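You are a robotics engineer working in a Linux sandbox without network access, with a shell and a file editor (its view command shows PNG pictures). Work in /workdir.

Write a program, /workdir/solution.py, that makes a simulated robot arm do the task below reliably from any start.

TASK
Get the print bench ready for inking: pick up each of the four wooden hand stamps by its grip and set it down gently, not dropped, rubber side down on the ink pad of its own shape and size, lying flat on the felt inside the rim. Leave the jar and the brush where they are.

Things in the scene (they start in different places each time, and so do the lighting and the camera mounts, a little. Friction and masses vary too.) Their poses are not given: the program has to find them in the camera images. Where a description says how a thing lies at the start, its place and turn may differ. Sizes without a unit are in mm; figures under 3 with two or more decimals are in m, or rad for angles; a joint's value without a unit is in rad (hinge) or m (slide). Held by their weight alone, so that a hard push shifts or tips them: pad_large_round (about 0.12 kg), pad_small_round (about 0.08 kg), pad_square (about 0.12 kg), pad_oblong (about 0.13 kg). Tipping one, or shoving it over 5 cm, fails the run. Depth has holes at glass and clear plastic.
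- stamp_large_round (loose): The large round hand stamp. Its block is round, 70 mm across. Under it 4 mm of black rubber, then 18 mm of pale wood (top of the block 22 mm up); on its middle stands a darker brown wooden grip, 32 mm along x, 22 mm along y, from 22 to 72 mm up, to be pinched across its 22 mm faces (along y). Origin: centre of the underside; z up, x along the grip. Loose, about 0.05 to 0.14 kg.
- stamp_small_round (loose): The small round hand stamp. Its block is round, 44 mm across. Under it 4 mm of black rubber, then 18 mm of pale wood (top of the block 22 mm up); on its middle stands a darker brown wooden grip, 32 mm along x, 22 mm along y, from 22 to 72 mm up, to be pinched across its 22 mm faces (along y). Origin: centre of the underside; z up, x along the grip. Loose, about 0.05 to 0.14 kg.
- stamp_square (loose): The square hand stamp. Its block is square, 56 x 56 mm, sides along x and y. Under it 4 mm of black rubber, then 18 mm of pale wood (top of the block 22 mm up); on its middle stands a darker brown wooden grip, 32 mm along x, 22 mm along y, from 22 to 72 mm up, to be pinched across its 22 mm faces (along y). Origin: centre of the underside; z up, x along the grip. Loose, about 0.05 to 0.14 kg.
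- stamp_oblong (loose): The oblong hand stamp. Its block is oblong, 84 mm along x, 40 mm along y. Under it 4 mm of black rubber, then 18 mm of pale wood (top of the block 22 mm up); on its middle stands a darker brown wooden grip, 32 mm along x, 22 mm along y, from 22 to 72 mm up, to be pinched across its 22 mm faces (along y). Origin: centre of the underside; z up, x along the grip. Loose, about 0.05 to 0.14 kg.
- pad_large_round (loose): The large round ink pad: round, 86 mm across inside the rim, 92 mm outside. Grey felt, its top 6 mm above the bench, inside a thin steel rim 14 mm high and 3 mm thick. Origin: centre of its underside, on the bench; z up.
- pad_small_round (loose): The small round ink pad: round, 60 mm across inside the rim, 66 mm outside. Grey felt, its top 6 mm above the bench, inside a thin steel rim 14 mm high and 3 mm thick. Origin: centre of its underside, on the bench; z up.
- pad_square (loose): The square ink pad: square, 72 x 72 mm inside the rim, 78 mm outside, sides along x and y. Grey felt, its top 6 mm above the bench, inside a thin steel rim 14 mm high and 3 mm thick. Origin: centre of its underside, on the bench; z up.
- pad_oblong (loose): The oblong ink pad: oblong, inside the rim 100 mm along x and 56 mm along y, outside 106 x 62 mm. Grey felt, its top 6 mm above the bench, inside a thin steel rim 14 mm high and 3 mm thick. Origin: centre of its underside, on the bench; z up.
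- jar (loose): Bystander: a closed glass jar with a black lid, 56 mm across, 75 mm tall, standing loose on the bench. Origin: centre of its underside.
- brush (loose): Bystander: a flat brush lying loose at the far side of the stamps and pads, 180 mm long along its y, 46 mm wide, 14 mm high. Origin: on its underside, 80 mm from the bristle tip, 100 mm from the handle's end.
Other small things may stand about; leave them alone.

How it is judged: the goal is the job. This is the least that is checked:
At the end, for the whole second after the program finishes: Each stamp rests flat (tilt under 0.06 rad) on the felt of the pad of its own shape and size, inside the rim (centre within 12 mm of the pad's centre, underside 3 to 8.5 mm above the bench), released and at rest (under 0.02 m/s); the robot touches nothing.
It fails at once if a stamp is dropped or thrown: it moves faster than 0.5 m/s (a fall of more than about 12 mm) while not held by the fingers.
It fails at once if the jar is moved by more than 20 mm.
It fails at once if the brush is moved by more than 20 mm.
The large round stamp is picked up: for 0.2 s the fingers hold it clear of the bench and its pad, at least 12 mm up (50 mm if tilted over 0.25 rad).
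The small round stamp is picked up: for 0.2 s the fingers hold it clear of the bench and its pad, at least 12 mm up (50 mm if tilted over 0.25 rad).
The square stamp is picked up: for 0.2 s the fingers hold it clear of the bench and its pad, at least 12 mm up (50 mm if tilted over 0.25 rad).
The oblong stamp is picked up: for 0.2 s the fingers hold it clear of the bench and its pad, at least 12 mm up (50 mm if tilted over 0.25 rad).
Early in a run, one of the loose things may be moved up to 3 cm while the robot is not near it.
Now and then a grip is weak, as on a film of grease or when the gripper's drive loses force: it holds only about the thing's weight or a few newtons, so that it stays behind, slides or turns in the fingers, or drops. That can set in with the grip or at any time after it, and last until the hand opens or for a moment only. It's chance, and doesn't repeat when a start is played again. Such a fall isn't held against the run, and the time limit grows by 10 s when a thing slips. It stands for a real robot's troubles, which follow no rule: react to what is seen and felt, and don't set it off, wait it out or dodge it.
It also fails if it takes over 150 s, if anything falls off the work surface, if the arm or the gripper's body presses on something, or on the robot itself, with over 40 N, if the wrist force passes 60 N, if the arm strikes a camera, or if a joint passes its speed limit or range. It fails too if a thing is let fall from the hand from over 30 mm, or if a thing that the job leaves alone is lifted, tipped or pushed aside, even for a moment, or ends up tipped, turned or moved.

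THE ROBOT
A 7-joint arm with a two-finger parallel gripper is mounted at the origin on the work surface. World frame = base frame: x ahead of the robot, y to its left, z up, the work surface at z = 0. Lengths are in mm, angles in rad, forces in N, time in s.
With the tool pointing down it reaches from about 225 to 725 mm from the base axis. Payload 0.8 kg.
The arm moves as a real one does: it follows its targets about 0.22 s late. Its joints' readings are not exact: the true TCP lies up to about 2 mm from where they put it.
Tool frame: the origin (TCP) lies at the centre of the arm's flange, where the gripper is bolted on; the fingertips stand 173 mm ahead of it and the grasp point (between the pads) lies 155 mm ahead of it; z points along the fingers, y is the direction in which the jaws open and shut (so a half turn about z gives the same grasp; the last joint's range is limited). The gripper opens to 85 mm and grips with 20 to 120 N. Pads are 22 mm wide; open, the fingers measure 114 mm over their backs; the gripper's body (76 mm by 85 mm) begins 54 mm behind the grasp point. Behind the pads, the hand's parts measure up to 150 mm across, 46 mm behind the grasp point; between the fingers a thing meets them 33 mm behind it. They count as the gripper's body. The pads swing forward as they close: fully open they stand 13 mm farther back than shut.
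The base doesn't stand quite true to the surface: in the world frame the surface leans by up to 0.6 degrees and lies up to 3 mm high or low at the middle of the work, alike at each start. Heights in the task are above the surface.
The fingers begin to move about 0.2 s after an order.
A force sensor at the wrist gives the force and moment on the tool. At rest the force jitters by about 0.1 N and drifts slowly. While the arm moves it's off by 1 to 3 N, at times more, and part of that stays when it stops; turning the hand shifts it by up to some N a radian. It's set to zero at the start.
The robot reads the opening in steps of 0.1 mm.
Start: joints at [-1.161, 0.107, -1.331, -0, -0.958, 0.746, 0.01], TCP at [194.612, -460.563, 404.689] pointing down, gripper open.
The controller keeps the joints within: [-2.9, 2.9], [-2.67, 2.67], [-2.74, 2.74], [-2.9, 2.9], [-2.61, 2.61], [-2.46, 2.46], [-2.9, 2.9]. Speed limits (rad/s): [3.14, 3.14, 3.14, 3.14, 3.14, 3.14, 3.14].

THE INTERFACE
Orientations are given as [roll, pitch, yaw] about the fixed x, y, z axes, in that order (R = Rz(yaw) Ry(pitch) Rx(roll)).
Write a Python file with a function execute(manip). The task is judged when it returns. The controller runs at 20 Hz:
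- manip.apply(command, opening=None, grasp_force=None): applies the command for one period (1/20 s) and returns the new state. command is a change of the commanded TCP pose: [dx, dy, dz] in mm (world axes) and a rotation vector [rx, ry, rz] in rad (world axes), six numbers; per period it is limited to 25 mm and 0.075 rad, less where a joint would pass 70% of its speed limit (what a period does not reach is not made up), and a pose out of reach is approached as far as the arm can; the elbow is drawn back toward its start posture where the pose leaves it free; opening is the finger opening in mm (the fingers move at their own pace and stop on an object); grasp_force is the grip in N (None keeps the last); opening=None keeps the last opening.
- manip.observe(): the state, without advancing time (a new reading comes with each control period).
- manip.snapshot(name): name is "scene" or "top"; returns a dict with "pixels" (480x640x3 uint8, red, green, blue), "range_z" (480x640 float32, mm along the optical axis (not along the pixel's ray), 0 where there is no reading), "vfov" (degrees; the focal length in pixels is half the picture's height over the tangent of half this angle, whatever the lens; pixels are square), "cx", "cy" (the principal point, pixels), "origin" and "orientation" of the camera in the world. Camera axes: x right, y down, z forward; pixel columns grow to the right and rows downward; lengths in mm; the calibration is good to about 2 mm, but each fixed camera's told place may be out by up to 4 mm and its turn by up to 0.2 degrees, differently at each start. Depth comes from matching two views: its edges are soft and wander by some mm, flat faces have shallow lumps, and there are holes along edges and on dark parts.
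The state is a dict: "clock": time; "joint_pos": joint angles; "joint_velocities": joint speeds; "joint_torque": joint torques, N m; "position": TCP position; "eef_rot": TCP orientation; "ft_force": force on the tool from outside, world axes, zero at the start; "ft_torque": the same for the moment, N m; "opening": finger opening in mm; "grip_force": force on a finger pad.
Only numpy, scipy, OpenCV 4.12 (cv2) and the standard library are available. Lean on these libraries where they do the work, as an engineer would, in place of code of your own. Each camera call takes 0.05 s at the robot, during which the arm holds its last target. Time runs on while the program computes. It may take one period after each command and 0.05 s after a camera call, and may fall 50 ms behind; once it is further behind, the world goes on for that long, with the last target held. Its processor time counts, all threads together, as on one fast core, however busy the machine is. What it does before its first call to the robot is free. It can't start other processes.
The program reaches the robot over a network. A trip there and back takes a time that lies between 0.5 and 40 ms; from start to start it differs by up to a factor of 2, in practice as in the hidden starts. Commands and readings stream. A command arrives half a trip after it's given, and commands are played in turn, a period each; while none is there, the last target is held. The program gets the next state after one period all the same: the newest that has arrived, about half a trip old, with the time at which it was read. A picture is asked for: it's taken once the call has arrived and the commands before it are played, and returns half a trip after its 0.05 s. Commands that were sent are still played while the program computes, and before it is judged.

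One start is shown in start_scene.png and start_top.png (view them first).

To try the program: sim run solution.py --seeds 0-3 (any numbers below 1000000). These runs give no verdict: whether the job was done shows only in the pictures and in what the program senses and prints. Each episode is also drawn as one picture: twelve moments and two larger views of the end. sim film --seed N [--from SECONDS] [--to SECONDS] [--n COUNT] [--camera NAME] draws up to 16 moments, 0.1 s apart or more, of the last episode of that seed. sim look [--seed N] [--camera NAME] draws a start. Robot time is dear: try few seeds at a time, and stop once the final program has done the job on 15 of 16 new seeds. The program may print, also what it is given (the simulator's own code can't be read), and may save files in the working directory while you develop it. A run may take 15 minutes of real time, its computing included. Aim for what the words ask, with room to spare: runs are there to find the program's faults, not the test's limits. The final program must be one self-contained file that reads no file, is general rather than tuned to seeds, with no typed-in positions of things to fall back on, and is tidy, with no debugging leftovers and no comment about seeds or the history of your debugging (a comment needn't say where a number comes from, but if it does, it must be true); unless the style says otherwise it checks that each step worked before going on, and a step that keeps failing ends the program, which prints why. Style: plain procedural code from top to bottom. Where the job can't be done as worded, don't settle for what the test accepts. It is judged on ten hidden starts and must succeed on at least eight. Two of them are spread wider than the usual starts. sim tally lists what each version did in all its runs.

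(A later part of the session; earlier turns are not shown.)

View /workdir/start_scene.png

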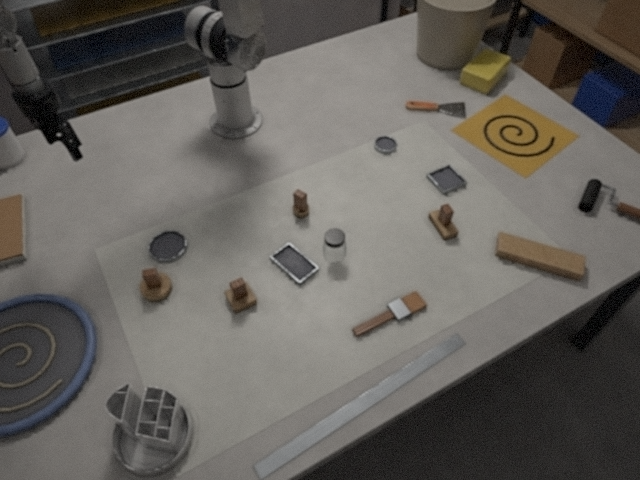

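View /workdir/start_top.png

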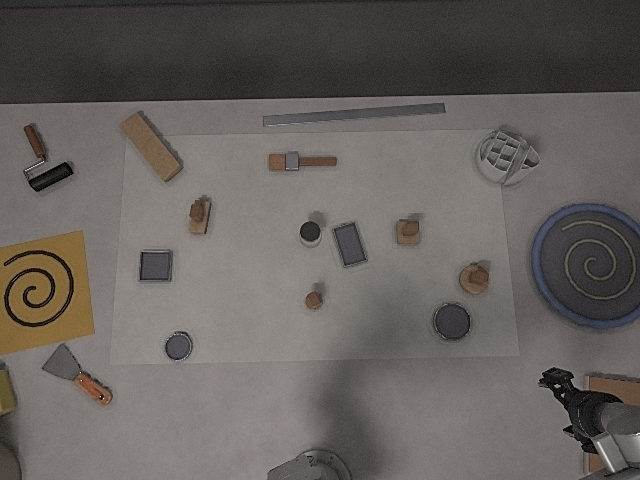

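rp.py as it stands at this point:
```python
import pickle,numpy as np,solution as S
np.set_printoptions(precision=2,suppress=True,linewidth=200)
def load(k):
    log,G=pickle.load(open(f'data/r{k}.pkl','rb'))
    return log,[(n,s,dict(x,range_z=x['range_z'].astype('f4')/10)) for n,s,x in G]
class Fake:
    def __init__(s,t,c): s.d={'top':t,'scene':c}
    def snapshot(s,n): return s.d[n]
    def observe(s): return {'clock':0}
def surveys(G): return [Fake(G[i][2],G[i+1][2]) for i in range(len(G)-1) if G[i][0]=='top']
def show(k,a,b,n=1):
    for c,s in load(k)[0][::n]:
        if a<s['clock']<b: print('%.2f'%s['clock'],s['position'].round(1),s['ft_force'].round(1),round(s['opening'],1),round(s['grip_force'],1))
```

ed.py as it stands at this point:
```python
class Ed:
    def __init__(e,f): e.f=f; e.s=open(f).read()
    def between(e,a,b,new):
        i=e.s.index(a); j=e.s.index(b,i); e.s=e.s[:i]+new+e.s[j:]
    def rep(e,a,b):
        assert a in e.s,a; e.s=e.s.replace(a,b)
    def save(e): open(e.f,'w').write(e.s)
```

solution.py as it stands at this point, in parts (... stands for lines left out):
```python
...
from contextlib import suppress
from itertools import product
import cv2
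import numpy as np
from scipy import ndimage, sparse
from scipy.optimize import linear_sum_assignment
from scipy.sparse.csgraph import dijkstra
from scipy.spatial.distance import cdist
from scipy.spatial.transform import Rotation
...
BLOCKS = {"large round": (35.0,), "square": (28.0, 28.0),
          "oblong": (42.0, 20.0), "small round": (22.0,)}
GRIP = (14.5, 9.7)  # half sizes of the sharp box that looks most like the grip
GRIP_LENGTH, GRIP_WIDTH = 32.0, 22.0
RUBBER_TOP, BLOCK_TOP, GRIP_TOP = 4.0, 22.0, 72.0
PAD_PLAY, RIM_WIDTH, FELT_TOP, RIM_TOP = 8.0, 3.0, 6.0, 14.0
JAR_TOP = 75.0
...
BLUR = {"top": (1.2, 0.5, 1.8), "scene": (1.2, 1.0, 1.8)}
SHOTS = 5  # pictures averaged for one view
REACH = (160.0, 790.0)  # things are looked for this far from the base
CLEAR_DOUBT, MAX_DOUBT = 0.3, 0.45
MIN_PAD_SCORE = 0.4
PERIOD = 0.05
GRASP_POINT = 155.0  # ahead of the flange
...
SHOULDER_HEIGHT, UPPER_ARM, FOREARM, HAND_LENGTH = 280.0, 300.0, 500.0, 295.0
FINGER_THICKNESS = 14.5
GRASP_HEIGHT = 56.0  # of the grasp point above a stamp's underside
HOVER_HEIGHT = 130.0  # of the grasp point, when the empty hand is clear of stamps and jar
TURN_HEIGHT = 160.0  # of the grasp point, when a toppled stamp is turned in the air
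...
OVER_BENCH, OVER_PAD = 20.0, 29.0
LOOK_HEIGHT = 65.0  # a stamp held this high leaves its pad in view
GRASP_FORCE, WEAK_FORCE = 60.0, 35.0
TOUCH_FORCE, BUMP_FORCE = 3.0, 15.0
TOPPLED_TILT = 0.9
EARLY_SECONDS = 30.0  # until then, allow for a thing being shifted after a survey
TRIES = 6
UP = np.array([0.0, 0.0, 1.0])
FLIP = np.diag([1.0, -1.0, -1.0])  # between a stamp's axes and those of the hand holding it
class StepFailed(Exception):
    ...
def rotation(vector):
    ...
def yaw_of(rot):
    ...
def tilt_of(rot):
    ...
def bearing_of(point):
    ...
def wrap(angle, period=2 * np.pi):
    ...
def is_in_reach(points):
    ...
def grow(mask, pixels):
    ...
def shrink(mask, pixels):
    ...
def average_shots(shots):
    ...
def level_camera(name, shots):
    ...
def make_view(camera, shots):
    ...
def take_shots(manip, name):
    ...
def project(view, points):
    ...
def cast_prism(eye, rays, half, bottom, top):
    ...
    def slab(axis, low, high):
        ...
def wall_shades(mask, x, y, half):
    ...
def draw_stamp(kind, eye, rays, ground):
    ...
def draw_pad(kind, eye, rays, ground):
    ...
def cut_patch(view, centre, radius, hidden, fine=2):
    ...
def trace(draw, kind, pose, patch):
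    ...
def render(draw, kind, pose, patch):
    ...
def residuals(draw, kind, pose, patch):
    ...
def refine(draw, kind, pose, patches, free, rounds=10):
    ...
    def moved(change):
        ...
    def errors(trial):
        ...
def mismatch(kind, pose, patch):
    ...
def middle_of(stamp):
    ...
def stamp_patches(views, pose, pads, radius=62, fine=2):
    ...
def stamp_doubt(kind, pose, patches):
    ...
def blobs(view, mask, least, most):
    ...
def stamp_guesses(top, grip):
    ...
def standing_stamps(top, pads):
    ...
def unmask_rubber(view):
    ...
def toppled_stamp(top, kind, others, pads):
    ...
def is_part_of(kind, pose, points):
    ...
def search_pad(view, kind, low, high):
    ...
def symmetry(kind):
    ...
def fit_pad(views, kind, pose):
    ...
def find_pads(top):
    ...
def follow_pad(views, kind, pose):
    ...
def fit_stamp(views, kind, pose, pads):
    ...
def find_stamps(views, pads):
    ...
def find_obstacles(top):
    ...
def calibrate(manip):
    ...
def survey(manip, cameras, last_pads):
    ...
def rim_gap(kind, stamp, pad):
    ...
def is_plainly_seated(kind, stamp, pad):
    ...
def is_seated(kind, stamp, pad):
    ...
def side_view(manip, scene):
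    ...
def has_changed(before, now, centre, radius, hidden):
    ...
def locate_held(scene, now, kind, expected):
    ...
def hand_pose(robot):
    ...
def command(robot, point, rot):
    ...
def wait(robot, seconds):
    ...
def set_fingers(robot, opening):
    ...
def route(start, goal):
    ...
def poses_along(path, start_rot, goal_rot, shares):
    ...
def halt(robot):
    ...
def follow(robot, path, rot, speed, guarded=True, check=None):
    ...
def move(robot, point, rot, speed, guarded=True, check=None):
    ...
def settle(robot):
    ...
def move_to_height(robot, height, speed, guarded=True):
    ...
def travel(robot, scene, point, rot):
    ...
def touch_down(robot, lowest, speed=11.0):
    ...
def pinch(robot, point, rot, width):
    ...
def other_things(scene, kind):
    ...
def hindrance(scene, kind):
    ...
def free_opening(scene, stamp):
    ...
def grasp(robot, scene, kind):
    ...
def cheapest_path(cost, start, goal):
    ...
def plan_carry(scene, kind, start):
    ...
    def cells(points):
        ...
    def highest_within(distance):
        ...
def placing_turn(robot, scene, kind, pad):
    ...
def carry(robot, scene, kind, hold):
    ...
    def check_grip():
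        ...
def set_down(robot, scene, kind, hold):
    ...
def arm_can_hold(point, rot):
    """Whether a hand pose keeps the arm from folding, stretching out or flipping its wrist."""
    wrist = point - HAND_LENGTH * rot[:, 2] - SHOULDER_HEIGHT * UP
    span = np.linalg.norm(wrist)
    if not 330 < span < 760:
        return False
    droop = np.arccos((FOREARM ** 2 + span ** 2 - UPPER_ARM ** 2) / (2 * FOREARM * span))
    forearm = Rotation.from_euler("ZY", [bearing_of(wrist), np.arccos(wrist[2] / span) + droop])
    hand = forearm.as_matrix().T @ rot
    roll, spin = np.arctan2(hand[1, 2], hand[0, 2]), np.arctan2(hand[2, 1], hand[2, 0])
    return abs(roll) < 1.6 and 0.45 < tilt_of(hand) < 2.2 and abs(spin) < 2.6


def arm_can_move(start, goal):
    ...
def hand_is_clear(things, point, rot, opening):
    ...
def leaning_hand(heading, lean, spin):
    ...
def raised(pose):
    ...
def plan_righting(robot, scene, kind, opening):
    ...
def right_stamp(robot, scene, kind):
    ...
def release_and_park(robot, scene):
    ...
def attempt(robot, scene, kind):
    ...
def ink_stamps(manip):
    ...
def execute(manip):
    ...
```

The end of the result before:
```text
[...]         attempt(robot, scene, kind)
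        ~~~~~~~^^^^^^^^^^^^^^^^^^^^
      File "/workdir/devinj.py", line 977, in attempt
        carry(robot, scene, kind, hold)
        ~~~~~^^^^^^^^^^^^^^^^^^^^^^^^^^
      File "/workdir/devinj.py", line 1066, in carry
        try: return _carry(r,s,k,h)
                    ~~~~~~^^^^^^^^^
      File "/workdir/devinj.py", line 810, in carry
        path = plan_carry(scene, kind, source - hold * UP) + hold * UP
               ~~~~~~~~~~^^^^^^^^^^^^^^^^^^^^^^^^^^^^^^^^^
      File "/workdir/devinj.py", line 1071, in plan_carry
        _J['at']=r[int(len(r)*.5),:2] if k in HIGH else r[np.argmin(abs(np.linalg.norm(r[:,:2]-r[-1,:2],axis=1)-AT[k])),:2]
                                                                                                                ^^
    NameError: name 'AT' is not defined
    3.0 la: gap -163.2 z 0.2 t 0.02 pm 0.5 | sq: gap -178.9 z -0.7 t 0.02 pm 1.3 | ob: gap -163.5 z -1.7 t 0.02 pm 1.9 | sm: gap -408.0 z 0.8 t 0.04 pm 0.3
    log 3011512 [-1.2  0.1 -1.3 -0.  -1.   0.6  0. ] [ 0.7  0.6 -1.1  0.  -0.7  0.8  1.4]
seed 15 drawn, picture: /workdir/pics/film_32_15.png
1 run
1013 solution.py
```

```bash
cd /workdir; cat > t10.py <<'E'
from rp import *
S.SHOTS=1
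F=surveys(load(3291470)[1]); c,p=S.calibrate(F[0]); sc=S.survey(F[2],c,p); q=sc['stamps']['large round']; print(q[0],q[1][:,2])
park=(np.array([194,-458,245.]),S.rotation(-1.17*S.UP)@S.FLIP)
for b in(-.7,0,.7):
  for r in(270,330,400,500,600,700):
    o=''
    for h in np.arange(-180,180,20):
        R=S.Rotation.from_euler('ZY',[b+np.radians(h),1.87]).as_matrix(); x=np.array([r*np.cos(b),r*np.sin(b),25])-30*R[:,2]
        try: a,e=S.plan_righting({'park':park},{'stamps':{'square':(x,R)},'obstacles':np.array([[780,0,10.]])},'square',52); o+='S' if e[0][2]>40 else 'l'
        except S.StepFailed: o+='.'
    print(b,r,o)
E
python3 - <<'E'
from ed import Ed
e=Ed('solution.py')
e.rep('if not 330 < span < 760:','if not 235 + 100 * min(tilt_of(rot @ FLIP), 1) < span < 770:')
e.save()
E
OPENBLAS_NUM_THREADS=1 python3 t10.py; sed -n '1,75p;480,1020p' solution.py
```

```text
[248.67  -2.59  39.35] [-0.35  0.84 -0.42]
-0.7 270 ...lSSSSSSSSSSSl..
-0.7 330 llllSSSSSSSSSSSlll
-0.7 400 lllSSSSSSSSSSSSSll
-0.7 500 lSSSSSSSSSSSSSSSSS
-0.7 600 lSSSSSSSlllSSSSSSS
-0.7 700 lSSSSSll...llSSSSS
0 270 ...lSSSSSSSSSSSl..
0 330 llllSSSSSSSSSSSlll
0 400 lllSSSSSSSSSSSSSll
0 500 lSSSSSSSSSSSSSSSSS
0 600 lSSSSSSSlllSSSSSSS
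0 700 lSSSSSll...llSSSSS
0.7 270 ...lSSSSSSSSSSSl..
0.7 330 llllSSSSSSSSSSSlll
0.7 400 lllSSSSSSSSSSSSSll
0.7 500 lSSSSSSSSSSSSSSSSS
0.7 600 lSSSSSSSlllSSSSSSS
0.7 700 lSSSSSll...llSSSSS
"""Set four hand stamps on their ink pads.

With the arm parked, shape models are fitted to both cameras' pictures. One stamp is then
picked up, held over its pad, measured there, and lowered until it touches. The arm parks
again, and the next survey shows whether the stamp is seated and where all things are now.
A stamp that has slipped and toppled is first stood up on a free spot of the bench.

Lengths are in mm, angles in rad, forces in N. A pose is (origin, rotation matrix) in bench
coordinates: the world's x and y, and the height above the bench.
"""
from contextlib import suppress
from itertools import product

import cv2
import numpy as np
from scipy import ndimage, sparse
from scipy.optimize import linear_sum_assignment
from scipy.sparse.csgraph import dijkstra
from scipy.spatial.distance import cdist
from scipy.spatial.transform import Rotation

# Half sizes of each stamp's block: (radius,) or (half length, half width).
BLOCKS = {"large round": (35.0,), "square": (28.0, 28.0),
          "oblong": (42.0, 20.0), "small round": (22.0,)}
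GRIP = (14.5, 9.7)  # half sizes of the sharp box that looks most like the grip
GRIP_LENGTH, GRIP_WIDTH = 32.0, 22.0
RUBBER_TOP, BLOCK_TOP, GRIP_TOP = 4.0, 22.0, 72.0
PAD_PLAY, RIM_WIDTH, FELT_TOP, RIM_TOP = 8.0, 3.0, 6.0, 14.0
JAR_TOP = 75.0

# Blur of each camera in pixels: depth, brightness, hue.
BLUR = {"top": (1.2, 0.5, 1.8), "scene": (1.2, 1.0, 1.8)}
SHOTS = 5  # pictures averaged for one view
REACH = (160.0, 790.0)  # things are looked for this far from the base
CLEAR_DOUBT, MAX_DOUBT = 0.3, 0.45
MIN_PAD_SCORE = 0.4

PERIOD = 0.05
GRASP_POINT = 155.0  # ahead of the flange
# The arm as two links between shoulder and wrist, and the wrist's distance to the grasp point.
SHOULDER_HEIGHT, UPPER_ARM, FOREARM, HAND_LENGTH = 280.0, 300.0, 500.0, 295.0
FINGER_THICKNESS = 14.5
GRASP_HEIGHT = 56.0  # of the grasp point above a stamp's underside
HOVER_HEIGHT = 130.0  # of the grasp point, when the empty hand is clear of stamps and jar
TURN_HEIGHT = 160.0  # of the grasp point, when a toppled stamp is turned in the air
# Heights of a carried stamp's underside: so low that it stays between the fingers if it slides.
OVER_BENCH, OVER_PAD = 20.0, 29.0
LOOK_HEIGHT = 65.0  # a stamp held this high leaves its pad in view
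GRASP_FORCE, WEAK_FORCE = 60.0, 35.0
TOUCH_FORCE, BUMP_FORCE = 3.0, 15.0
TOPPLED_TILT = 0.9
EARLY_SECONDS = 30.0  # until then, allow for a thing being shifted after a survey
TRIES = 6

UP = np.array([0.0, 0.0, 1.0])
FLIP = np.diag([1.0, -1.0, -1.0])  # between a stamp's axes and those of the hand holding it


class StepFailed(Exception):
    """A step did not work; the message says why."""


def rotation(vector):
    return Rotation.from_rotvec(vector).as_matrix()


def yaw_of(rot):
    return np.arctan2(rot[1, 0], rot[0, 0])


def tilt_of(rot):
    return np.arccos(np.clip(rot[2, 2], -1, 1))


def bearing_of(point):
    """Points of all that stands on the bench. A hole in the depth is taken for the jar's glass."""
    arm = grow(top["height"] > 200, 6)
    solid = top["points"][shrink(top["height"] > 4, 1) & top["in_reach"] & ~arm]
    rays = top["rays"][shrink(np.isnan(top["height"]), 2) & ~arm]
    glass = top["origin"] + rays * (15 - top["origin"][2]) / rays[:, 2:]
    glass[:, 2] = JAR_TOP
    return np.vstack([solid, glass[is_in_reach(glass)]])


def calibrate(manip):
    """Level the cameras and shift them to agree on where things are. Also returns the pads."""
    shots = {name: take_shots(manip, name) for name in BLUR}
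    cameras = [level_camera(name, shots[name]) for name in BLUR]
    views = [make_view(camera, shots[camera["name"]]) for camera in cameras]
    pads = find_pads(views[0])
    stamps = standing_stamps(views[0], pads)
    places = [[fit_pad([view], kind, pose)[0] for kind, pose in pads.items()]
              + [refine(draw_stamp, kind, pose, stamp_patches([view], pose, pads),
                        [0, 1, 2, 5])[0] for kind, pose in stamps.items()] for view in views]
    gap = np.median(np.subtract(places[1], places[0]), axis=0)[:2]
    cameras[0]["origin"][:2] += 0.4 * gap
    cameras[1]["origin"][:2] -= 0.6 * gap
    return cameras, pads


def survey(manip, cameras, last_pads):
    """The stamps, the pads and all that stands on the bench, seen with the arm parked."""
    views = [make_view(camera, take_shots(manip, camera["name"])) for camera in cameras]
    top = views[0]
    covered = [kind for kind, pose in last_pads.items()
               if cut_patch(top, pose[0], 20, "hides_pad")["usable"].mean() < 0.5]
    pads = {kind: pose if kind in covered else follow_pad(views, kind, pose)
            for kind, pose in last_pads.items()}
    stamps = find_stamps(views, pads)
    # Little shows of a covered pad, so it is sought anew only if its stamp leaves a doubt.
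    for kind in covered:
        if not is_plainly_seated(kind, stamps[kind], pads[kind]):
            pads[kind] = follow_pad(views, kind, pads[kind])
    return {"stamps": stamps, "pads": pads, "side view": views[1], "obstacles": find_obstacles(top),
            "early": manip.observe()["clock"] < EARLY_SECONDS}


def rim_gap(kind, stamp, pad):
    """The least gap between a stamp's block and its pad's rim; negative if they overlap."""
    offset = ((stamp[0] - pad[0]) @ pad[1])[:2]
    if len(BLOCKS[kind]) == 1:
        return PAD_PLAY - np.linalg.norm(offset)
    extent = abs(offset) + abs(pad[1].T @ stamp[1])[:2, :2] @ BLOCKS[kind]
    return PAD_PLAY + (BLOCKS[kind] - extent).min()


def is_plainly_seated(kind, stamp, pad):
    """Whether a stamp stands level, at the felt's height, where its pad is."""
    return (stamp is not None and rim_gap(kind, stamp, pad) > -2
            and abs(stamp[0][2] - FELT_TOP) < 2.2 and tilt_of(stamp[1]) < 0.06)


def is_seated(kind, stamp, pad):
    """Whether a stamp lies on its felt. One seen clear of the rim cannot be resting on it."""
    return is_plainly_seated(kind, stamp, pad) or (
        stamp is not None and rim_gap(kind, stamp, pad) > 2
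        and abs(stamp[0][2] - FELT_TOP) < 5 and tilt_of(stamp[1]) < 0.15)


def side_view(manip, scene):
    """A new view from the oblique camera, which sees under the hand."""
    return make_view(scene["side view"], take_shots(manip, "scene"))


def has_changed(before, now, centre, radius, hidden):
    """Whether heights around a point differ between two views."""
    near = np.linalg.norm(before["points"][..., :2] - centre[:2], axis=2) < radius
    slope = np.hypot(*np.gradient(before["height"]))
    change = np.nan_to_num((now["height"] - before["height"]) / (3 + slope))
    return (shrink(abs(cv2.blur(change, (3, 3))) > 1, 1) & near & ~hidden).sum() > 12


def locate_held(scene, now, kind, expected):
    """The origin of the stamp in the hand, which may have slid down between the fingers."""
    before, height = scene["side view"], now["height"]
    fingers = (height > expected[0][2] + BLOCK_TOP + 6) & ~now["wood"]
    bystanders = ~(before["height"] < RIM_TOP + 4) & ~(abs(height - before["height"]) > 6)
    views = [dict(now, hides_stamp=grow(fingers, 1) | grow(shrink(bystanders, 1), 3))]
    trials = [(expected[0] - slide * UP, expected[1]) for slide in (0, 8, 16, 24)]
    patches = stamp_patches(views, trials[-1], scene["pads"], radius=70)
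    pose = min(trials, key=lambda trial: mismatch(kind, trial, patches[0])[0].sum())
    pose = refine(draw_stamp, kind, pose, patches, [0, 1, 2])
    return pose[0] if stamp_doubt(kind, pose, patches) < 0.6 else expected[0]


# ---------------------------------------------------------------- motion

def hand_pose(robot):
    """The measured pose of the grasp point."""
    state = robot["manip"].observe()
    rot = Rotation.from_euler("xyz", state["eef_rot"]).as_matrix()
    point = state["position"] + GRASP_POINT * rot[:, 2]
    return point - UP * (robot["plane"] @ [point[0], point[1], 1]), rot


def command(robot, point, rot):
    """Send the grasp point's target for one period, and check that a held stamp is still held."""
    old_point, old_rot = robot["target"]
    shift = point - old_point
    shift += UP * (robot["plane"][:2] @ shift[:2]) - GRASP_POINT * (rot[:, 2] - old_rot[:, 2])
    robot["target"] = (point, rot)
    state = robot["manip"].apply(np.r_[shift, Rotation.from_matrix(rot @ old_rot.T).as_rotvec()])
    if robot["held width"]:
        robot["was weak"] |= state["grip_force"] < WEAK_FORCE
        if state["opening"] < robot["held width"] - 6:
            robot["held width"] = None
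            raise StepFailed("it slipped out of the fingers")
    return state


def wait(robot, seconds):
    for _ in range(round(seconds / PERIOD)):
        command(robot, *robot["target"])
    return robot["manip"].observe()


def set_fingers(robot, opening):
    robot["manip"].apply(np.zeros(6), opening, GRASP_FORCE)


def route(start, goal):
    """Points of a path that swings about the base."""
    ends = [[np.hypot(*point[:2]), bearing_of(point), point[2]] for point in (start, goal)]
    radius, bearing, height = np.linspace(*ends, 40).T
    return np.c_[radius * np.cos(bearing), radius * np.sin(bearing), height]


def poses_along(path, start_rot, goal_rot, shares):
    """Poses at shares of a path's length. The hand turns relative to the arm, the shorter way."""
    marks = np.cumsum(np.r_[0, np.linalg.norm(np.diff(path, axis=0), axis=1) + 1e-6])
    points = np.array([np.interp(shares * marks[-1], marks, axis) for axis in path.T]).T
    first = rotation(-bearing_of(path[0]) * UP) @ start_rot
    last = rotation(-bearing_of(path[-1]) * UP) @ goal_rot
    turn = Rotation.from_matrix(last @ first.T).as_rotvec()
    rots = rotation(np.outer(bearing_of(points.T), UP)) @ rotation(np.outer(shares, turn)) @ first
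    return points, rots


def halt(robot):
    """Take back the part of the motion that the arm has not made yet."""
    point, rot = hand_pose(robot)
    command(robot, (point + robot["target"][0]) / 2, robot["target"][1])
    move(robot, point, rot, 400, guarded=False)


def follow(robot, path, rot, speed, guarded=True, check=None):
    """Move smoothly along a path while turning to rot; check is called every period."""
    start_rot = robot["target"][1]
    samples = Rotation.from_matrix(poses_along(path, start_rot, rot, np.linspace(0, 1, 21))[1])
    length = np.linalg.norm(np.diff(path, axis=0), axis=1).sum()
    angle = 20 * (samples[1:] * samples[:-1].inv()).magnitude().max()
    swing = abs(bearing_of(path[-1]) - bearing_of(path[0]))
    seconds = max(length / speed, angle / 1.3, swing / 1.3, (angle + swing) / 2.1)
    ramp = np.hanning(int(min(4 + length / 15 + 8 * angle, 13)))[1:-1]
    shares = np.cumsum(np.convolve(np.ones(int(seconds / PERIOD) + 1), ramp))
    rest = robot["manip"].observe()["ft_force"]
    for pose in zip(*poses_along(path, start_rot, rot, shares / shares[-1])):
        state = command(robot, *pose)
        if guarded and np.linalg.norm(state["ft_force"] - rest) > BUMP_FORCE:
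            halt(robot)
            raise StepFailed("the hand bumped into something")
        if check:
            check()


def move(robot, point, rot, speed, guarded=True, check=None):
    follow(robot, route(robot["target"][0], point), rot, speed, guarded, check)


def settle(robot):
    """Let the arm come to rest, and make up what it lacks of its target."""
    point, rot = robot["target"]
    for allowed in (1.0, 1.5, 2.0, 3.0):
        wait(robot, 0.45)
        robot["target"] = hand_pose(robot)
        askew = Rotation.from_matrix(rot @ robot["target"][1].T).magnitude()
        if max(np.linalg.norm(point - robot["target"][0]), 100 * askew) < allowed:
            return
        move(robot, point, rot, 100)
    raise StepFailed("the arm does not reach its target")


def move_to_height(robot, height, speed, guarded=True):
    point, rot = robot["target"]
    move(robot, np.r_[point[:2], height], rot, speed, guarded=guarded)


def travel(robot, scene, point, rot):
    """Take the empty hand to a pose, above all that stands along the way."""
    start = robot["target"][0]
    path, obstacles = route(start, point), scene["obstacles"]
    needed = 45 + ((cdist(path[:, :2], obstacles[:, :2]) < 70) * obstacles[:, 2]).max(axis=1)
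    if (needed > path[:, 2] + 5).any():
        move_to_height(robot, max(needed.max(), start[2]), 250, guarded=False)
        move(robot, np.r_[point[:2], max(needed.max(), point[2])], rot, 450, guarded=False)
    move(robot, point, rot, 450, guarded=False)


def touch_down(robot, lowest, speed=11.0):
    """Lower the hand slowly until the stamp is borne from below; returns the hand's height."""
    forces = [wait(robot, 0.3)["ft_force"][2]]
    while robot["target"][0][2] > lowest and forces[-1] - np.median(forces) < TOUCH_FORCE:
        point, rot = robot["target"]
        forces.append(command(robot, point - speed * PERIOD * UP, rot)["ft_force"][2])
    height = hand_pose(robot)[0][2]
    move_to_height(robot, height - 1, 100, guarded=False)
    return height


def pinch(robot, point, rot, width):
    """Move the open fingers around a grip of this width and close them on it."""
    move(robot, point, rot, 80)
    settle(robot)
    set_fingers(robot, 0)
    opening = wait(robot, 0.6)["opening"]
    if abs(opening - width) > 4:
        raise StepFailed(f"the fingers stopped at {opening:.0f} mm, not on the grip")
    robot["held width"], robot["was weak"] = width, False


# ---------------------------------------------------------------- taking a stamp to its pad

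def other_things(scene, kind):
    """Points of all that stands on the bench but this stamp."""
    return scene["obstacles"][~is_part_of(kind, scene["stamps"][kind], scene["obstacles"])]


def hindrance(scene, kind):
    """What keeps a stamp from being taken to its pad now, or None."""
    if scene["stamps"][kind] is None:
        return "it is not to be seen"
    if tilt_of(scene["stamps"][kind][1]) > TOPPLED_TILT:
        return None
    things = other_things(scene, kind)
    away = np.linalg.norm(things[:, :2] - scene["pads"][kind][0][:2], axis=1)
    if ((away < min(BLOCKS[kind])) & (things[:, 2] > RIM_TOP + 8)).sum() > 15:
        return "something is on its pad"
    return None


def free_opening(scene, stamp):
    """How wide the fingers may open around a stamp's grip, clear of its neighbours."""
    x, y, z = abs((scene["obstacles"] - stamp[0]) @ stamp[1]).T
    room = y[(x < 22) & (y > 35) & (z > 34)].min(initial=np.inf)
    return float(np.clip(2 * (room - FINGER_THICKNESS - 7), 36, 54))


def grasp(robot, scene, kind):
    """Pinch a stamp's grip; returns the grasp point's height above the stamp's underside."""
    origin, rot = scene["stamps"][kind]
    if origin[2] < 3 and tilt_of(rot) < 0.12:
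        origin, rot = (origin + 30 * rot[:, 2]) * [1, 1, 0], rotation(yaw_of(rot) * UP)
    if abs(wrap(yaw_of(rot) - bearing_of(origin))) > np.pi / 2:
        rot = rot @ rotation(np.pi * UP)
    set_fingers(robot, free_opening(scene, (origin, rot)))
    travel(robot, scene, origin + HOVER_HEIGHT * rot[:, 2] / rot[2, 2], rot @ FLIP)
    settle(robot)
    view = side_view(robot["manip"], scene)
    if has_changed(scene["side view"], view, origin, 100, grow(view["height"] > 92, 6)):
        raise StepFailed("something there has moved since the survey")
    pinch(robot, origin + GRASP_HEIGHT * rot[:, 2], rot @ FLIP, GRIP_WIDTH)
    return (hand_pose(robot)[0] - origin) @ rot[:, 2]


def cheapest_path(cost, start, goal):
    """The cells of the cheapest way across a grid."""
    index = np.arange(cost.size).reshape(cost.shape)
    pairs = [(index[1:], index[:-1], 1), (index[:, 1:], index[:, :-1], 1),
             (index[1:, 1:], index[:-1, :-1], 2 ** 0.5), (index[1:, :-1], index[:-1, 1:], 2 ** 0.5)]
    graph = sum(sparse.csr_matrix(((cost.flat[a] + cost.flat[b]).ravel() * step,
                                   (a.ravel(), b.ravel())), shape=(cost.size, cost.size))
                for a, b, step in pairs)
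    onward = dijkstra(graph, False, index[tuple(goal)], return_predecessors=True)[1]
    cells = [index[tuple(start)]]
    while onward[cells[-1]] >= 0:
        cells.append(onward[cells[-1]])
    return np.column_stack(np.unravel_index(cells, cost.shape))


def plan_carry(scene, kind, start):
    """A path for the stamp's underside to its pad: low, and over bare bench where possible."""
    cell, corner = 6.0, np.array([-30, -REACH[1] - 30])
    goal, radius = scene["pads"][kind][0], np.linalg.norm(BLOCKS[kind])

    def cells(points):
        return np.round((points[..., :2] - corner) / cell).astype(int)

    def highest_within(distance):
        size = 2 * round(distance / cell) + 1
        return cv2.dilate(heights, cv2.getStructuringElement(cv2.MORPH_ELLIPSE, (size, size)))

    things = other_things(scene, kind)
    heights = np.zeros(cells(np.full(2, REACH[1] + 30)), np.float32)
    np.maximum.at(heights, tuple(cells(things).T), things[:, 2])
    below, beside = highest_within(radius + 15), highest_within(radius + 38)
    needed = np.select([below > RIM_TOP + 6, below > 0], [below + 22, OVER_PAD], OVER_BENCH)
    needed = np.maximum(needed, highest_within(80) - 65)  # for the hand's wide part
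    if scene["early"]:
        needed = np.maximum(needed, beside + 5)
    reach = np.linalg.norm(np.moveaxis(np.indices(heights.shape), 0, 2) * cell + corner, axis=2)
    cost = 1 + np.sqrt(needed - OVER_BENCH) + beside / 75 + 30 * ((reach < 270) | (reach > 710))
    way = cheapest_path(ndimage.gaussian_filter(cost, 2), cells(start), cells(goal))
    way = ndimage.gaussian_filter1d(way * cell + corner, 4, axis=0, mode="nearest")
    way = np.vstack([start[:2], way, goal[:2]])
    needed = needed[tuple(cells(way).T)]
    needed[0], needed[-1] = max(needed[0], start[2] + OVER_BENCH), max(needed[-1], OVER_PAD)
    return np.c_[way, (needed - 1.2 * cdist(way, way)).max(axis=1)]


def placing_turn(robot, scene, kind, pad):
    """The hand's orientation that fits the pad, with the fingers least in the camera's way."""
    yaw = bearing_of(scene["side view"]["origin"] - pad[0])
    if len(BLOCKS[kind]) == 2:
        yaw += wrap(yaw_of(pad[1]) - yaw, symmetry(kind))
    point, rot = robot["target"]
    wrist = wrap(yaw_of(rot) - bearing_of(point))
    wrist += wrap(yaw - bearing_of(pad[0]) - wrist, np.pi)
    if abs(wrist) > 2.2:
        wrist = wrap(wrist, np.pi)
    return rotation((bearing_of(pad[0]) + wrist) * UP) @ FLIP


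def carry(robot, scene, kind, hold):
    """Lift the stamp and take it over its pad, or over free bench if the grip goes weak."""
    source, rot = robot["target"]
    path = plan_carry(scene, kind, source - hold * UP) + hold * UP
    room = cdist(path[:, :2], other_things(scene, kind)[:, :2]).min(axis=1)
    free = room > np.linalg.norm(BLOCKS[kind]) + 8
    free[0] = True

    def check_grip():
        if not robot["was weak"]:
            return
        halt(robot)
        point, turned = robot["target"]
        here = np.linalg.norm(path[:, :2] - point[:2], axis=1).argmin()
        if not free[here]:
            # Go back high enough to be clear, however far the stamp has slid down.
            back = path[np.flatnonzero(free[:here])[-1]:here + 1][::-1] + 32 * UP
            move(robot, back[0], turned, 80)
            wait(robot, 0.2)
            follow(robot, back, turned, 70)
        raise StepFailed("the grip went weak")

    move(robot, path[0], rot, 100, check=check_grip)
    wait(robot, 0.15)
    follow(robot, path, placing_turn(robot, scene, kind, scene["pads"][kind]), 130,
           check=check_grip)
    wait(robot, 0.15)
    move_to_height(robot, hold + OVER_PAD, 70)


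def set_down(robot, scene, kind, hold):
    """Centre the held stamp over its pad by sight, and lower it by touch onto the felt."""
    before, pad = scene["side view"], scene["pads"][kind]
    for second_try in (False, True):
        if second_try:
            move_to_height(robot, robot["target"][0][2] + 20, 100)
        settle(robot)
        view = side_view(robot["manip"], scene)
        if has_changed(before, view, pad[0], np.linalg.norm(BLOCKS[kind]) + 40,
                       grow(view["hides_pad"] | before["hides_pad"], 1)):
            move_to_height(robot, hold + LOOK_HEIGHT, 100)
            settle(robot)
            view = side_view(robot["manip"], scene)
            pad = scene["pads"][kind] = follow_pad([view], kind, pad)
        point, rot = hand_pose(robot)
        origin = locate_held(scene, view, kind, (point - hold * UP, rot @ FLIP))
        hang = point[2] - origin[2]
        if abs(hang - hold) < 5 and not robot["was weak"]:
            hang = hold
        above = pad[0] + (point - origin) * [1, 1, 0]
        rot = placing_turn(robot, scene, kind, pad)
        move_to_height(robot, max(point[2], hang + RIM_TOP + 7), 60)
        move(robot, above + robot["target"][0][2] * UP, rot, 80)
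        move_to_height(robot, hang + RIM_TOP + 7, 60)
        underside = touch_down(robot, hang + FELT_TOP - 9) - hang
        if underside < RIM_TOP - 3.5:
            return
    raise StepFailed(f"it came to rest {underside:.0f} mm up, above the felt")


# ---------------------------------------------------------------- standing a toppled stamp up

def arm_can_hold(point, rot):
    """Whether a hand pose keeps the arm from folding, stretching out or flipping its wrist."""
    wrist = point - HAND_LENGTH * rot[:, 2] - SHOULDER_HEIGHT * UP
    span = np.linalg.norm(wrist)
    if not 235 + 100 * min(tilt_of(rot @ FLIP), 1) < span < 770:
        return False
    droop = np.arccos((FOREARM ** 2 + span ** 2 - UPPER_ARM ** 2) / (2 * FOREARM * span))
    forearm = Rotation.from_euler("ZY", [bearing_of(wrist), np.arccos(wrist[2] / span) + droop])
    hand = forearm.as_matrix().T @ rot
    roll, spin = np.arctan2(hand[1, 2], hand[0, 2]), np.arctan2(hand[2, 1], hand[2, 0])
    return abs(roll) < 1.6 and 0.45 < tilt_of(hand) < 2.2 and abs(spin) < 2.6


def arm_can_move(start, goal):
    poses = poses_along(route(start[0], goal[0]), start[1], goal[1], np.linspace(1, 0, 16))
    return all(arm_can_hold(*pose) for pose in zip(*poses))


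def hand_is_clear(things, point, rot, opening):
    """Whether the hand and wrist, as a stack of boxes, stay off everything on the bench."""
    columns = np.vstack([things * [1, 1, share] for share in (1, 0.7, 0.4)])
    x, y, ahead = ((columns - point) @ rot).T
    boxes = [(18, -19, 11, opening / 2 + FINGER_THICKNESS), (-19, -54, 22, 75),
             (-54, -155, 46, 65), (-155, -380, 65, 85)]
    return not any(((ahead < front + 3) & (ahead > back)
                    & (abs(x) < half_x + 4) & (abs(y) < half_y + 4)).any()
                   for front, back, half_x, half_y in boxes)


def leaning_hand(heading, lean, spin):
    """A hand that leans toward a heading, with its jaws level."""
    return Rotation.from_euler("ZYZ", [heading, lean, spin]).as_matrix() @ FLIP


def raised(pose):
    return np.r_[pose[0][:2], TURN_HEIGHT], pose[1]


def plan_righting(robot, scene, kind, opening):
    """Hand poses to take a toppled stamp by its grip and to put it down again.

    It is put down standing if the hand can lean far enough, else lying side-on to the arm,
    from where it can be stood up next time.
    """
    origin, rot = scene["stamps"][kind]
    axis, tilt, things = rot[:, 2], tilt_of(rot), other_things(scene, kind)
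    spots = np.array([[reach * np.cos(bearing), reach * np.sin(bearing)] for reach, bearing
                      in product(range(340, 640, 50), np.arange(-0.8, 0.85, 0.1))])
    spots = spots[cdist(spots, things[:, :2]).min(axis=1) > 75]
    spots = spots[np.argsort(np.linalg.norm(spots - origin[:2], axis=1))[:25]]
    leans = [(tilt - rest, True) for rest in (1.05, 1.15, 1.25)] + [(0.35, False), (0.1, False)]
    for (lean, stand), tip_height, spin in product(leans, (5, 11), (0, np.pi)):
        hand = leaning_hand(bearing_of(axis), lean, spin)
        point = origin + (50 if stand else 58) * axis
        lowest = tip_height + 18 * np.cos(lean) + 11 * abs(np.sin(lean))
        take = (point + hand[:, 2] * max(lowest - point[2], 0) / hand[2, 2], hand)
        if not (arm_can_hold(*take) and arm_can_move(robot["park"], raised(take))
                and hand_is_clear(things, *take, opening)):
            continue
        for spot, aside in product(spots, (1.6, -1.6, 1.2, -1.2, 2.0, -2.0)):
            height = (take[0] - origin) @ axis if stand else take[0][2]
            put = (np.r_[spot, height],
                   leaning_hand(bearing_of(spot) + aside, lean - tilt * stand, spin))
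            if (arm_can_hold(*put) and arm_can_move(raised(take), raised(put))
                    and arm_can_move(raised(put), robot["park"])
                    and hand_is_clear(things, *put, opening)):
                return take, put
    raise StepFailed("it has toppled where the hand cannot get at its grip")


def right_stamp(robot, scene, kind):
    """Take a toppled stamp by whichever faces of its grip are at the sides, and turn it."""
    rot = scene["stamps"][kind][1]
    width = GRIP_LENGTH if abs(rot[2, 0]) < abs(rot[2, 1]) else GRIP_WIDTH
    take, put = plan_righting(robot, scene, kind, width + 20)
    set_fingers(robot, width + 20)
    travel(robot, scene, *raised(take))
    settle(robot)
    pinch(robot, *take, width)
    move(robot, *raised(take), 150)
    move(robot, *raised(put), 200)
    settle(robot)
    move(robot, put[0] + 22 * UP, put[1], 80)
    touch_down(robot, put[0][2] - 20, speed=16)


# ---------------------------------------------------------------- the job

def release_and_park(robot, scene):
    """Let go of the stamp, which is borne from below by now, and clear the cameras' view."""
    opening = max((robot["held width"] or GRIP_WIDTH) + 18, robot["manip"].observe()["opening"] + 4)
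    robot["held width"] = None
    set_fingers(robot, opening)
    if wait(robot, 0.55)["opening"] < opening - 6 and wait(robot, 2)["opening"] < opening - 6:
        raise StepFailed("the fingers do not open")
    move_to_height(robot, max(HOVER_HEIGHT, robot["target"][0][2]), 160, guarded=False)
    travel(robot, scene, *robot["park"])
    wait(robot, 0.25)


def attempt(robot, scene, kind):
    """One go at a stamp; it ends with the arm parked and the hand empty."""
    try:
        if tilt_of(scene["stamps"][kind][1]) > TOPPLED_TILT:
            right_stamp(robot, scene, kind)
        else:
            hold = grasp(robot, scene, kind)
            carry(robot, scene, kind, hold)
            set_down(robot, scene, kind, hold)
    except StepFailed as reason:
        print(f"The {kind} stamp: {reason}.")
        if robot["held width"]:
            with suppress(StepFailed):  # it may still slide out on the way down
                touch_down(robot, GRASP_HEIGHT - 5, speed=25)
    release_and_park(robot, scene)


def ink_stamps(manip):
    cameras, pads = calibrate(manip)
    plane = 0.7 * cameras[0]["plane"] + 0.3 * cameras[1]["plane"]
    robot = {"manip": manip, "plane": plane, "held width": None, "was weak": False}
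    robot["target"] = robot["park"] = hand_pose(robot)
    tries = dict.fromkeys(BLOCKS, 0)
    while True:
        scene = survey(manip, cameras, pads)
        stamps, pads = scene["stamps"], scene["pads"]
        left = [kind for kind in BLOCKS if not is_seated(kind, stamps[kind], pads[kind])]
        if not left:
            return
        kind = min(left, key=lambda kind: hindrance(scene, kind) is not None)
        reason = hindrance(scene, kind)
        if tries[kind] == TRIES:
            raise StepFailed(f"after {TRIES} tries at the {kind} stamp, "
                             + (reason or "it is not on its pad"))
        tries[kind] += 1
        if reason is None:
            attempt(robot, scene, kind)


def execute(manip):
    try:
        ink_stamps(manip)
        print("All four stamps are seen on their pads.")
    except StepFailed as reason:
        print(f"Stopped: {reason}.")
```

```bash
cd /workdir; python3 - <<'E'
from ed import Ed
e=Ed('solution.py')
e.rep('''    set_fingers(robot, free_opening(''','''    if tilt_of(rot) > 0.35 and not arm_can_hold(origin + GRASP_HEIGHT * rot[:, 2], rot @ FLIP):
        raise StepFailed("it leans farther than the hand can follow")
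    set_fingers(robot, free_opening(''')
e.rep('''    try:
        if tilt_of(scene["stamps"][kind][1]) > TOPPLED_TILT:
''','''    toppled = tilt_of(scene["stamps"][kind][1]) > TOPPLED_TILT
    try:
        if toppled:
''')
e.rep('touch_down(robot, GRASP_HEIGHT - 5, speed=25)','touch_down(robot, 20 if toppled else GRASP_HEIGHT - 5, speed=25)')
e.rep('CLEAR_DOUBT, MAX_DOUBT = 0.3, 0.45','CLEAR_DOUBT, MAX_DOUBT = 0.3, 0.45  # of a sure and of a barely acceptable fit; see stamp_doubt')
e.save()
E
(cat solution.py wrap.py inj.py | sed 's/^    for (lean, stand), tip_height/    if kind not in _J: _J[kind]=1; leans=leans[3:]\n&/'; echo "AT=dict.fromkeys(BLOCKS,0)"; echo "DROP=HIGH=['large round']") > devinj.py; sim run devinj.py --seeds 13
sed -i "s/^DROP=HIGH=.*/DROP=HIGH=['small round']/" devinj.py; sim run devinj.py --seeds 15 | tail -14
```

```text
seed 13: ran (37.19 s, 11.82 s of it while the program computed)
  peaks (forces smoothed over 0.04 s; joint_speed as a share of its limit): {'wrist_N': 4.3, 'joint_speed': 0.38}
  printed:
    2.9 la: gap -628.4 z -0.4 t 0.01 pm 1.3 | sq: gap -259.7 z -0.9 t 0.01 pm 1.0 | ob: gap -313.7 z -0.3 t 0.01 pm 0.6 | sm: gap -181.4 z -0.5 t 0.01 pm 2.7
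    The large round stamp: the grip went weak.
          large round t 8.7 op 54>21.2 F 60, plan len 951 max 29 high 0.00, INJECT end 14.2
    19.8 la: gap -399.3 z 39.3 t 2.01 pm 0.0 | sq: gap -259.8 z -1.0 t 0.01 pm 0.1 | ob: gap -293.1 z 0.1 t 0.02 pm 24.9 | sm: gap -181.5 z -0.6 t 0.01 pm 0.0
    The large round stamp: it has toppled where the hand cannot get at its grip.
           end 19.8
    23.2 la: gap -399.3 z 39.4 t 2.00 pm 0.0 | sq: gap -259.8 z -0.9 t 0.01 pm 0.0 | ob: gap -293.3 z 0.1 t 0.01 pm 0.0 | sm: gap -181.6 z -0.4 t 0.02 pm 0.0
    The large round stamp: it has toppled where the hand cannot get at its grip.
           end 23.2
    26.3 la: gap -399.3 z 39.4 t 2.00 pm 0.0 | sq: gap -259.8 z -1.0 t 0.01 pm 0.0 | ob: gap -293.2 z 0.1 t 0.01 pm 0.1 | sm: gap -181.1 z -0.5 t 0.01 pm 0.0
    The large round stamp: it has toppled where the hand cannot get at its grip.
           end 26.3
    29.4 la: gap -399.3 z 39.1 t 2.00 pm 0.0 | sq: gap -259.9 z -1.0 t 0.01 pm 0.1 | ob: gap -292.9 z -0.2 t 0.00 pm 0.0 | sm: gap -181.5 z -0.8 t 0.01 pm 0.1
    The large round stamp: it has toppled where the hand cannot get at its grip.
           end 29.4
    32.5 la: gap -399.3 z 39.2 t 2.00 pm 0.1 | sq: gap -259.5 z -0.9 t 0.00 pm 0.0 | ob: gap -293.0 z 0.3 t 0.01 pm 0.1 | sm: gap -181.4 z -0.6 t 0.01 pm 0.0
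    The large round stamp: it has toppled where the hand cannot get at its grip.
           end 32.5
    35.8 la: gap -399.3 z 39.4 t 2.00 pm 0.1 | sq: gap -259.8 z -1.0 t 0.01 pm 0.0 | ob: gap -292.8 z 0.0 t 0.01 pm 0.0 | sm: gap -181.5 z -0.6 t 0.01 pm 0.1
    Stopped: after 6 tries at the large round stamp, it is not on its pad.
    log 3291470 [-1.2 -0.5 -2.1 -0.  -1.2  0.4 -1.2] [-0.1  0.4 -1.3  0.  -0.8  0.7  0. ]
seed 13 drawn, picture: /workdir/pics/film_33_13.png
1 run
    70.2 la: gap 7.3 z 4.9 t 0.01 pm 0.0 | sq: gap 4.6 z 5.8 t 0.00 pm 0.0 | ob: gap 7.3 z 5.0 t 0.00 pm 0.0 | sm: gap -317.3 z -0.8 t 0.04 pm 0.0
    The small round stamp: the grip went weak.
          small round t 74.6 op 54>21.2 F 59, plan len 345 max 29 high 0.00, INJECT end 77.8
    82.2 la: gap 7.6 z 4.9 t 0.01 pm 0.0 | sq: gap 4.7 z 5.7 t 0.01 pm 0.0 | ob: gap 7.1 z 5.1 t 0.00 pm 0.0 | sm: gap -204.3 z 25.1 t 1.74 pm 0.1
          RIGHT small round op 52 take [345.7 -37.4  24. ] 0.10 put [390.  -0.  24.] 0.10, touch 24.1 end 95.1
    100.6 la: gap 7.4 z 5.0 t 0.01 pm 0.0 | sq: gap 4.9 z 5.7 t 0.01 pm 0.0 | ob: gap 7.1 z 5.1 t 0.00 pm 0.0 | sm: gap -232.0 z 25.0 t 1.76 pm 0.1
          RIGHT small round op 52 take [391.2   7.7  25.8] 0.71 put [390.   -0.   56.8] 1.05, touch 16.2 end 114.4
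    120.0 la: gap 7.4 z 4.8 t 0.01 pm 0.0 | sq: gap 4.4 z 5.7 t 0.01 pm 0.0 | ob: gap 7.2 z 4.9 t 0.00 pm 0.0 | sm: gap -178.5 z 1.1 t 0.03 pm 0.1
          small round t 125.3 op 54>21.2 F 60, plan len 189 max 29 high 0.00, seen [-0.7  3.2  2.2], touch 5.6 end 131.3
    136.3 la: gap 6.8 z 5.0 t 0.01 pm 0.0 | sq: gap 4.7 z 5.8 t 0.01 pm 0.0 | ob: gap 7.1 z 4.7 t 0.01 pm 0.0 | sm: gap 5.9 z 7.2 t 0.02 pm 0.0
    All four stamps are seen on their pads.
    log 3011512 [-1.2 -0.4 -2.2 -0.6 -1.1  0.2 -2.5] [ 0.7  0.7 -0.9  0.7 -0.7  0.8  1.7]
seed 15 drawn, picture: /workdir/pics/film_34_15.png
1 run
```

```bash
cd /workdir; python3 - <<'E'
from ed import Ed
e=Ed('solution.py')
e.rep('''    cost = 1 + np.sqrt(needed - OVER_BENCH) + beside / 75 + 30 * ((reach < 270) | (reach > 710))
''','''    awkward = np.maximum(abs(reach - 505) - 165, 0) / 25  # toward either end of the arm's reach
    cost = 1 + np.sqrt(needed - OVER_BENCH) + beside / JAR_TOP + awkward ** 2
''')
e.save()
E
cat > t11.py <<'E'
from rp import *
import glob
S.SHOTS=1
for f in sorted(glob.glob('data/r???????.pkl')):
    F=surveys(load(f[6:-4])[1]); c,p=S.calibrate(F[0]); sc=S.survey(F[1],c,p); o=[]
    for k,q in sc['stamps'].items():
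        r=S.plan_carry(sc,k,q[0]); R=np.hypot(r[:,0],r[:,1]); o.append('r %d-%d high %.2f'%(R.min(),R.max(),(r[:,2]>35).mean()))
    print(f,o)
E
python3 t11.py; sim run solution.py --seeds 100-115
```

```text
data/r2931572.pkl ['r 561-633 high 0.00', 'r 315-537 high 0.00', 'r 427-557 high 0.00', 'r 450-708 high 0.00']
data/r2958665.pkl ['r 404-658 high 0.00', 'r 312-619 high 0.00', 'r 425-529 high 0.00', 'r 536-647 high 0.00']
data/r2965146.pkl ['r 592-684 high 0.00', 'r 347-506 high 0.00', 'r 408-586 high 0.00', 'r 546-610 high 0.00']
data/r3011512.pkl ['r 505-618 high 0.00', 'r 594-659 high 0.00', 'r 541-640 high 0.00', 'r 420-541 high 0.00']
data/r3028853.pkl ['r 407-647 high 0.00', 'r 410-653 high 0.00', 'r 543-661 high 0.00', 'r 495-602 high 0.00']
data/r3047769.pkl ['r 356-609 high 0.00', 'r 511-666 high 0.00', 'r 494-601 high 0.30', 'r 370-640 high 0.00']
data/r3055442.pkl ['r 366-549 high 0.00', 'r 472-590 high 0.00', 'r 312-632 high 0.00', 'r 430-571 high 0.00']
data/r3108875.pkl ['r 496-709 high 0.00', 'r 606-693 high 0.00', 'r 444-565 high 0.00', 'r 497-627 high 0.00']
data/r3154662.pkl ['r 530-676 high 0.00', 'r 441-597 high 0.10', 'r 386-558 high 0.00', 'r 486-570 high 0.00']
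data/r3188073.pkl ['r 328-666 high 0.00', 'r 439-700 high 0.00', 'r 461-556 high 0.21', 'r 422-592 high 0.00']
data/r3262745.pkl ['r 422-527 high 0.00', 'r 432-608 high 0.00', 'r 312-704 high 0.00', 'r 662-687 high 0.00']
data/r3291470.pkl ['r 305-592 high 0.00', 'r 512-552 high 0.13', 'r 381-646 high 0.00', 'r 528-680 high 0.00']
data/r3314882.pkl ['r 633-670 high 0.00', 'r 350-482 high 0.00', 'r 342-606 high 0.06', 'r 474-546 high 0.00']
data/r3328284.pkl ['r 444-707 high 0.00', 'r 518-577 high 0.00', 'r 502-555 high 0.00', 'r 404-651 high 0.00']
seed 100: ran (77.13 s, 4.33 s of it while the program computed)
  peaks (forces smoothed over 0.04 s; joint_speed as a share of its limit): {'wrist_N': 8.79, 'joint_speed': 0.28}
  printed:
    All four stamps are seen on their pads.
seed 101: ran (84.67 s, 4.0 s of it while the program computed)
  peaks (forces smoothed over 0.04 s; joint_speed as a share of its limit): {'wrist_N': 7.14, 'joint_speed': 0.3}
  printed:
    All four stamps are seen on their pads.
seed 102: ran (106.57 s, 5.7 s of it while the program computed)
  peaks (forces smoothed over 0.04 s; joint_speed as a share of its limit): {'wrist_N': 12.21, 'joint_speed': 0.3}
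  printed:
    The large round stamp: the grip went weak.
    The large round stamp: the grip went weak.
    The oblong stamp: the grip went weak.
    All four stamps are seen on their pads.
seed 103: ran (86.75 s, 5.49 s of it while the program computed)
  peaks (forces smoothed over 0.04 s; joint_speed as a share of its limit): {'wrist_N': 6.22, 'joint_speed': 0.62}
  printed:
    The square stamp: the grip went weak.
    All four stamps are seen on their pads.
seed 104: ran (104.52 s, 6.33 s of it while the program computed)
  peaks (forces smoothed over 0.04 s; joint_speed as a share of its limit): {'wrist_N': 6.51, 'joint_speed': 0.3}
  printed:
    The square stamp: the grip went weak.
    The oblong stamp: the grip went weak.
    All four stamps are seen on their pads.
seed 105: ran (84.8 s, 4.55 s of it while the program computed)
  peaks (forces smoothed over 0.04 s; joint_speed as a share of its limit): {'wrist_N': 8.21, 'joint_speed': 0.29}
  printed:
    All four stamps are seen on their pads.
seed 106: ran (76.13 s, 4.08 s of it while the program computed)
  peaks (forces smoothed over 0.04 s; joint_speed as a share of its limit): {'wrist_N': 7.77, 'joint_speed': 0.53}
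  printed:
    All four stamps are seen on their pads.
seed 107: ran (152.61 s, 8.5 s of it while the program computed)
  peaks (forces smoothed over 0.04 s; joint_speed as a share of its limit): {'wrist_N': 6.7, 'joint_speed': 0.29}
  printed:
    The square stamp: the grip went weak.
    The square stamp: the grip went weak.
    All four stamps are seen on their pads.
seed 108: ran (74.94 s, 4.69 s of it while the program computed)
  peaks (forces smoothed over 0.04 s; joint_speed as a share of its limit): {'wrist_N': 7.68, 'joint_speed': 0.41}
  printed:
    All four stamps are seen on their pads.
seed 109: ran (82.32 s, 4.19 s of it while the program computed)
  peaks (forces smoothed over 0.04 s; joint_speed as a share of its limit): {'wrist_N': 5.17, 'joint_speed': 0.59}
  printed:
    All four stamps are seen on their pads.
seed 110: ran (70.91 s, 4.6 s of it while the program computed)
  peaks (forces smoothed over 0.04 s; joint_speed as a share of its limit): {'wrist_N': 6.98, 'joint_speed': 0.34}
  printed:
    All four stamps are seen on their pads.
seed 111: ran (82.9 s, 5.18 s of it while the program computed)
  peaks (forces smoothed over 0.04 s; joint_speed as a share of its limit): {'wrist_N': 7.02, 'joint_speed': 0.36}
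  printed:
    The large round stamp: something there has moved since the survey.
    All four stamps are seen on their pads.
seed 112: ran (83.41 s, 5.18 s of it while the program computed)
  peaks (forces smoothed over 0.04 s; joint_speed as a share of its limit): {'wrist_N': 7.37, 'joint_speed': 0.29}
  printed:
    All four stamps are seen on their pads.
seed 113: ran (82.42 s, 4.19 s of it while the program computed)
  peaks (forces smoothed over 0.04 s; joint_speed as a share of its limit): {'wrist_N': 8.03, 'joint_speed': 0.3}
  printed:
    All four stamps are seen on their pads.
seed 114: ran (103.67 s, 6.42 s of it while the program computed)
  peaks (forces smoothed over 0.04 s; joint_speed as a share of its limit): {'wrist_N': 7.68, 'joint_speed': 0.31}
  printed:
    The large round stamp: the grip went weak.
    The square stamp: the grip went weak.
    All four stamps are seen on their pads.
seed 115: ran (105.97 s, 5.43 s of it while the program computed)
  peaks (forces smoothed over 0.04 s; joint_speed as a share of its limit): {'wrist_N': 8.44, 'joint_speed': 0.31}
  printed:
    The oblong stamp: the grip went weak.
    The oblong stamp: the grip went weak.
    All four stamps are seen on their pads.
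seed 100 drawn, picture: /workdir/pics/film_50_100.png
seed 101 drawn, picture: /workdir/pics/film_50_101.png
seed 102 drawn, picture: /workdir/pics/film_50_102.png
seed 103 drawn, picture: /workdir/pics/film_50_103.png
seed 104 drawn, picture: /workdir/pics/film_50_104.png
seed 105 drawn, picture: /workdir/pics/film_50_105.png
seed 106 drawn, picture: /workdir/pics/film_50_106.png
seed 107 drawn, picture: /workdir/pics/film_50_107.png
seed 108 drawn, picture: /workdir/pics/film_50_108.png
seed 109 drawn, picture: /workdir/pics/film_50_109.png
seed 110 drawn, picture: /workdir/pics/film_50_110.png
seed 111 drawn, picture: /workdir/pics/film_50_111.png
seed 112 drawn, picture: /workdir/pics/film_50_112.png
seed 113 drawn, picture: /workdir/pics/film_50_113.png
seed 114 drawn, picture: /workdir/pics/film_50_114.png
seed 115 drawn, picture: /workdir/pics/film_50_115.png
16 run
```

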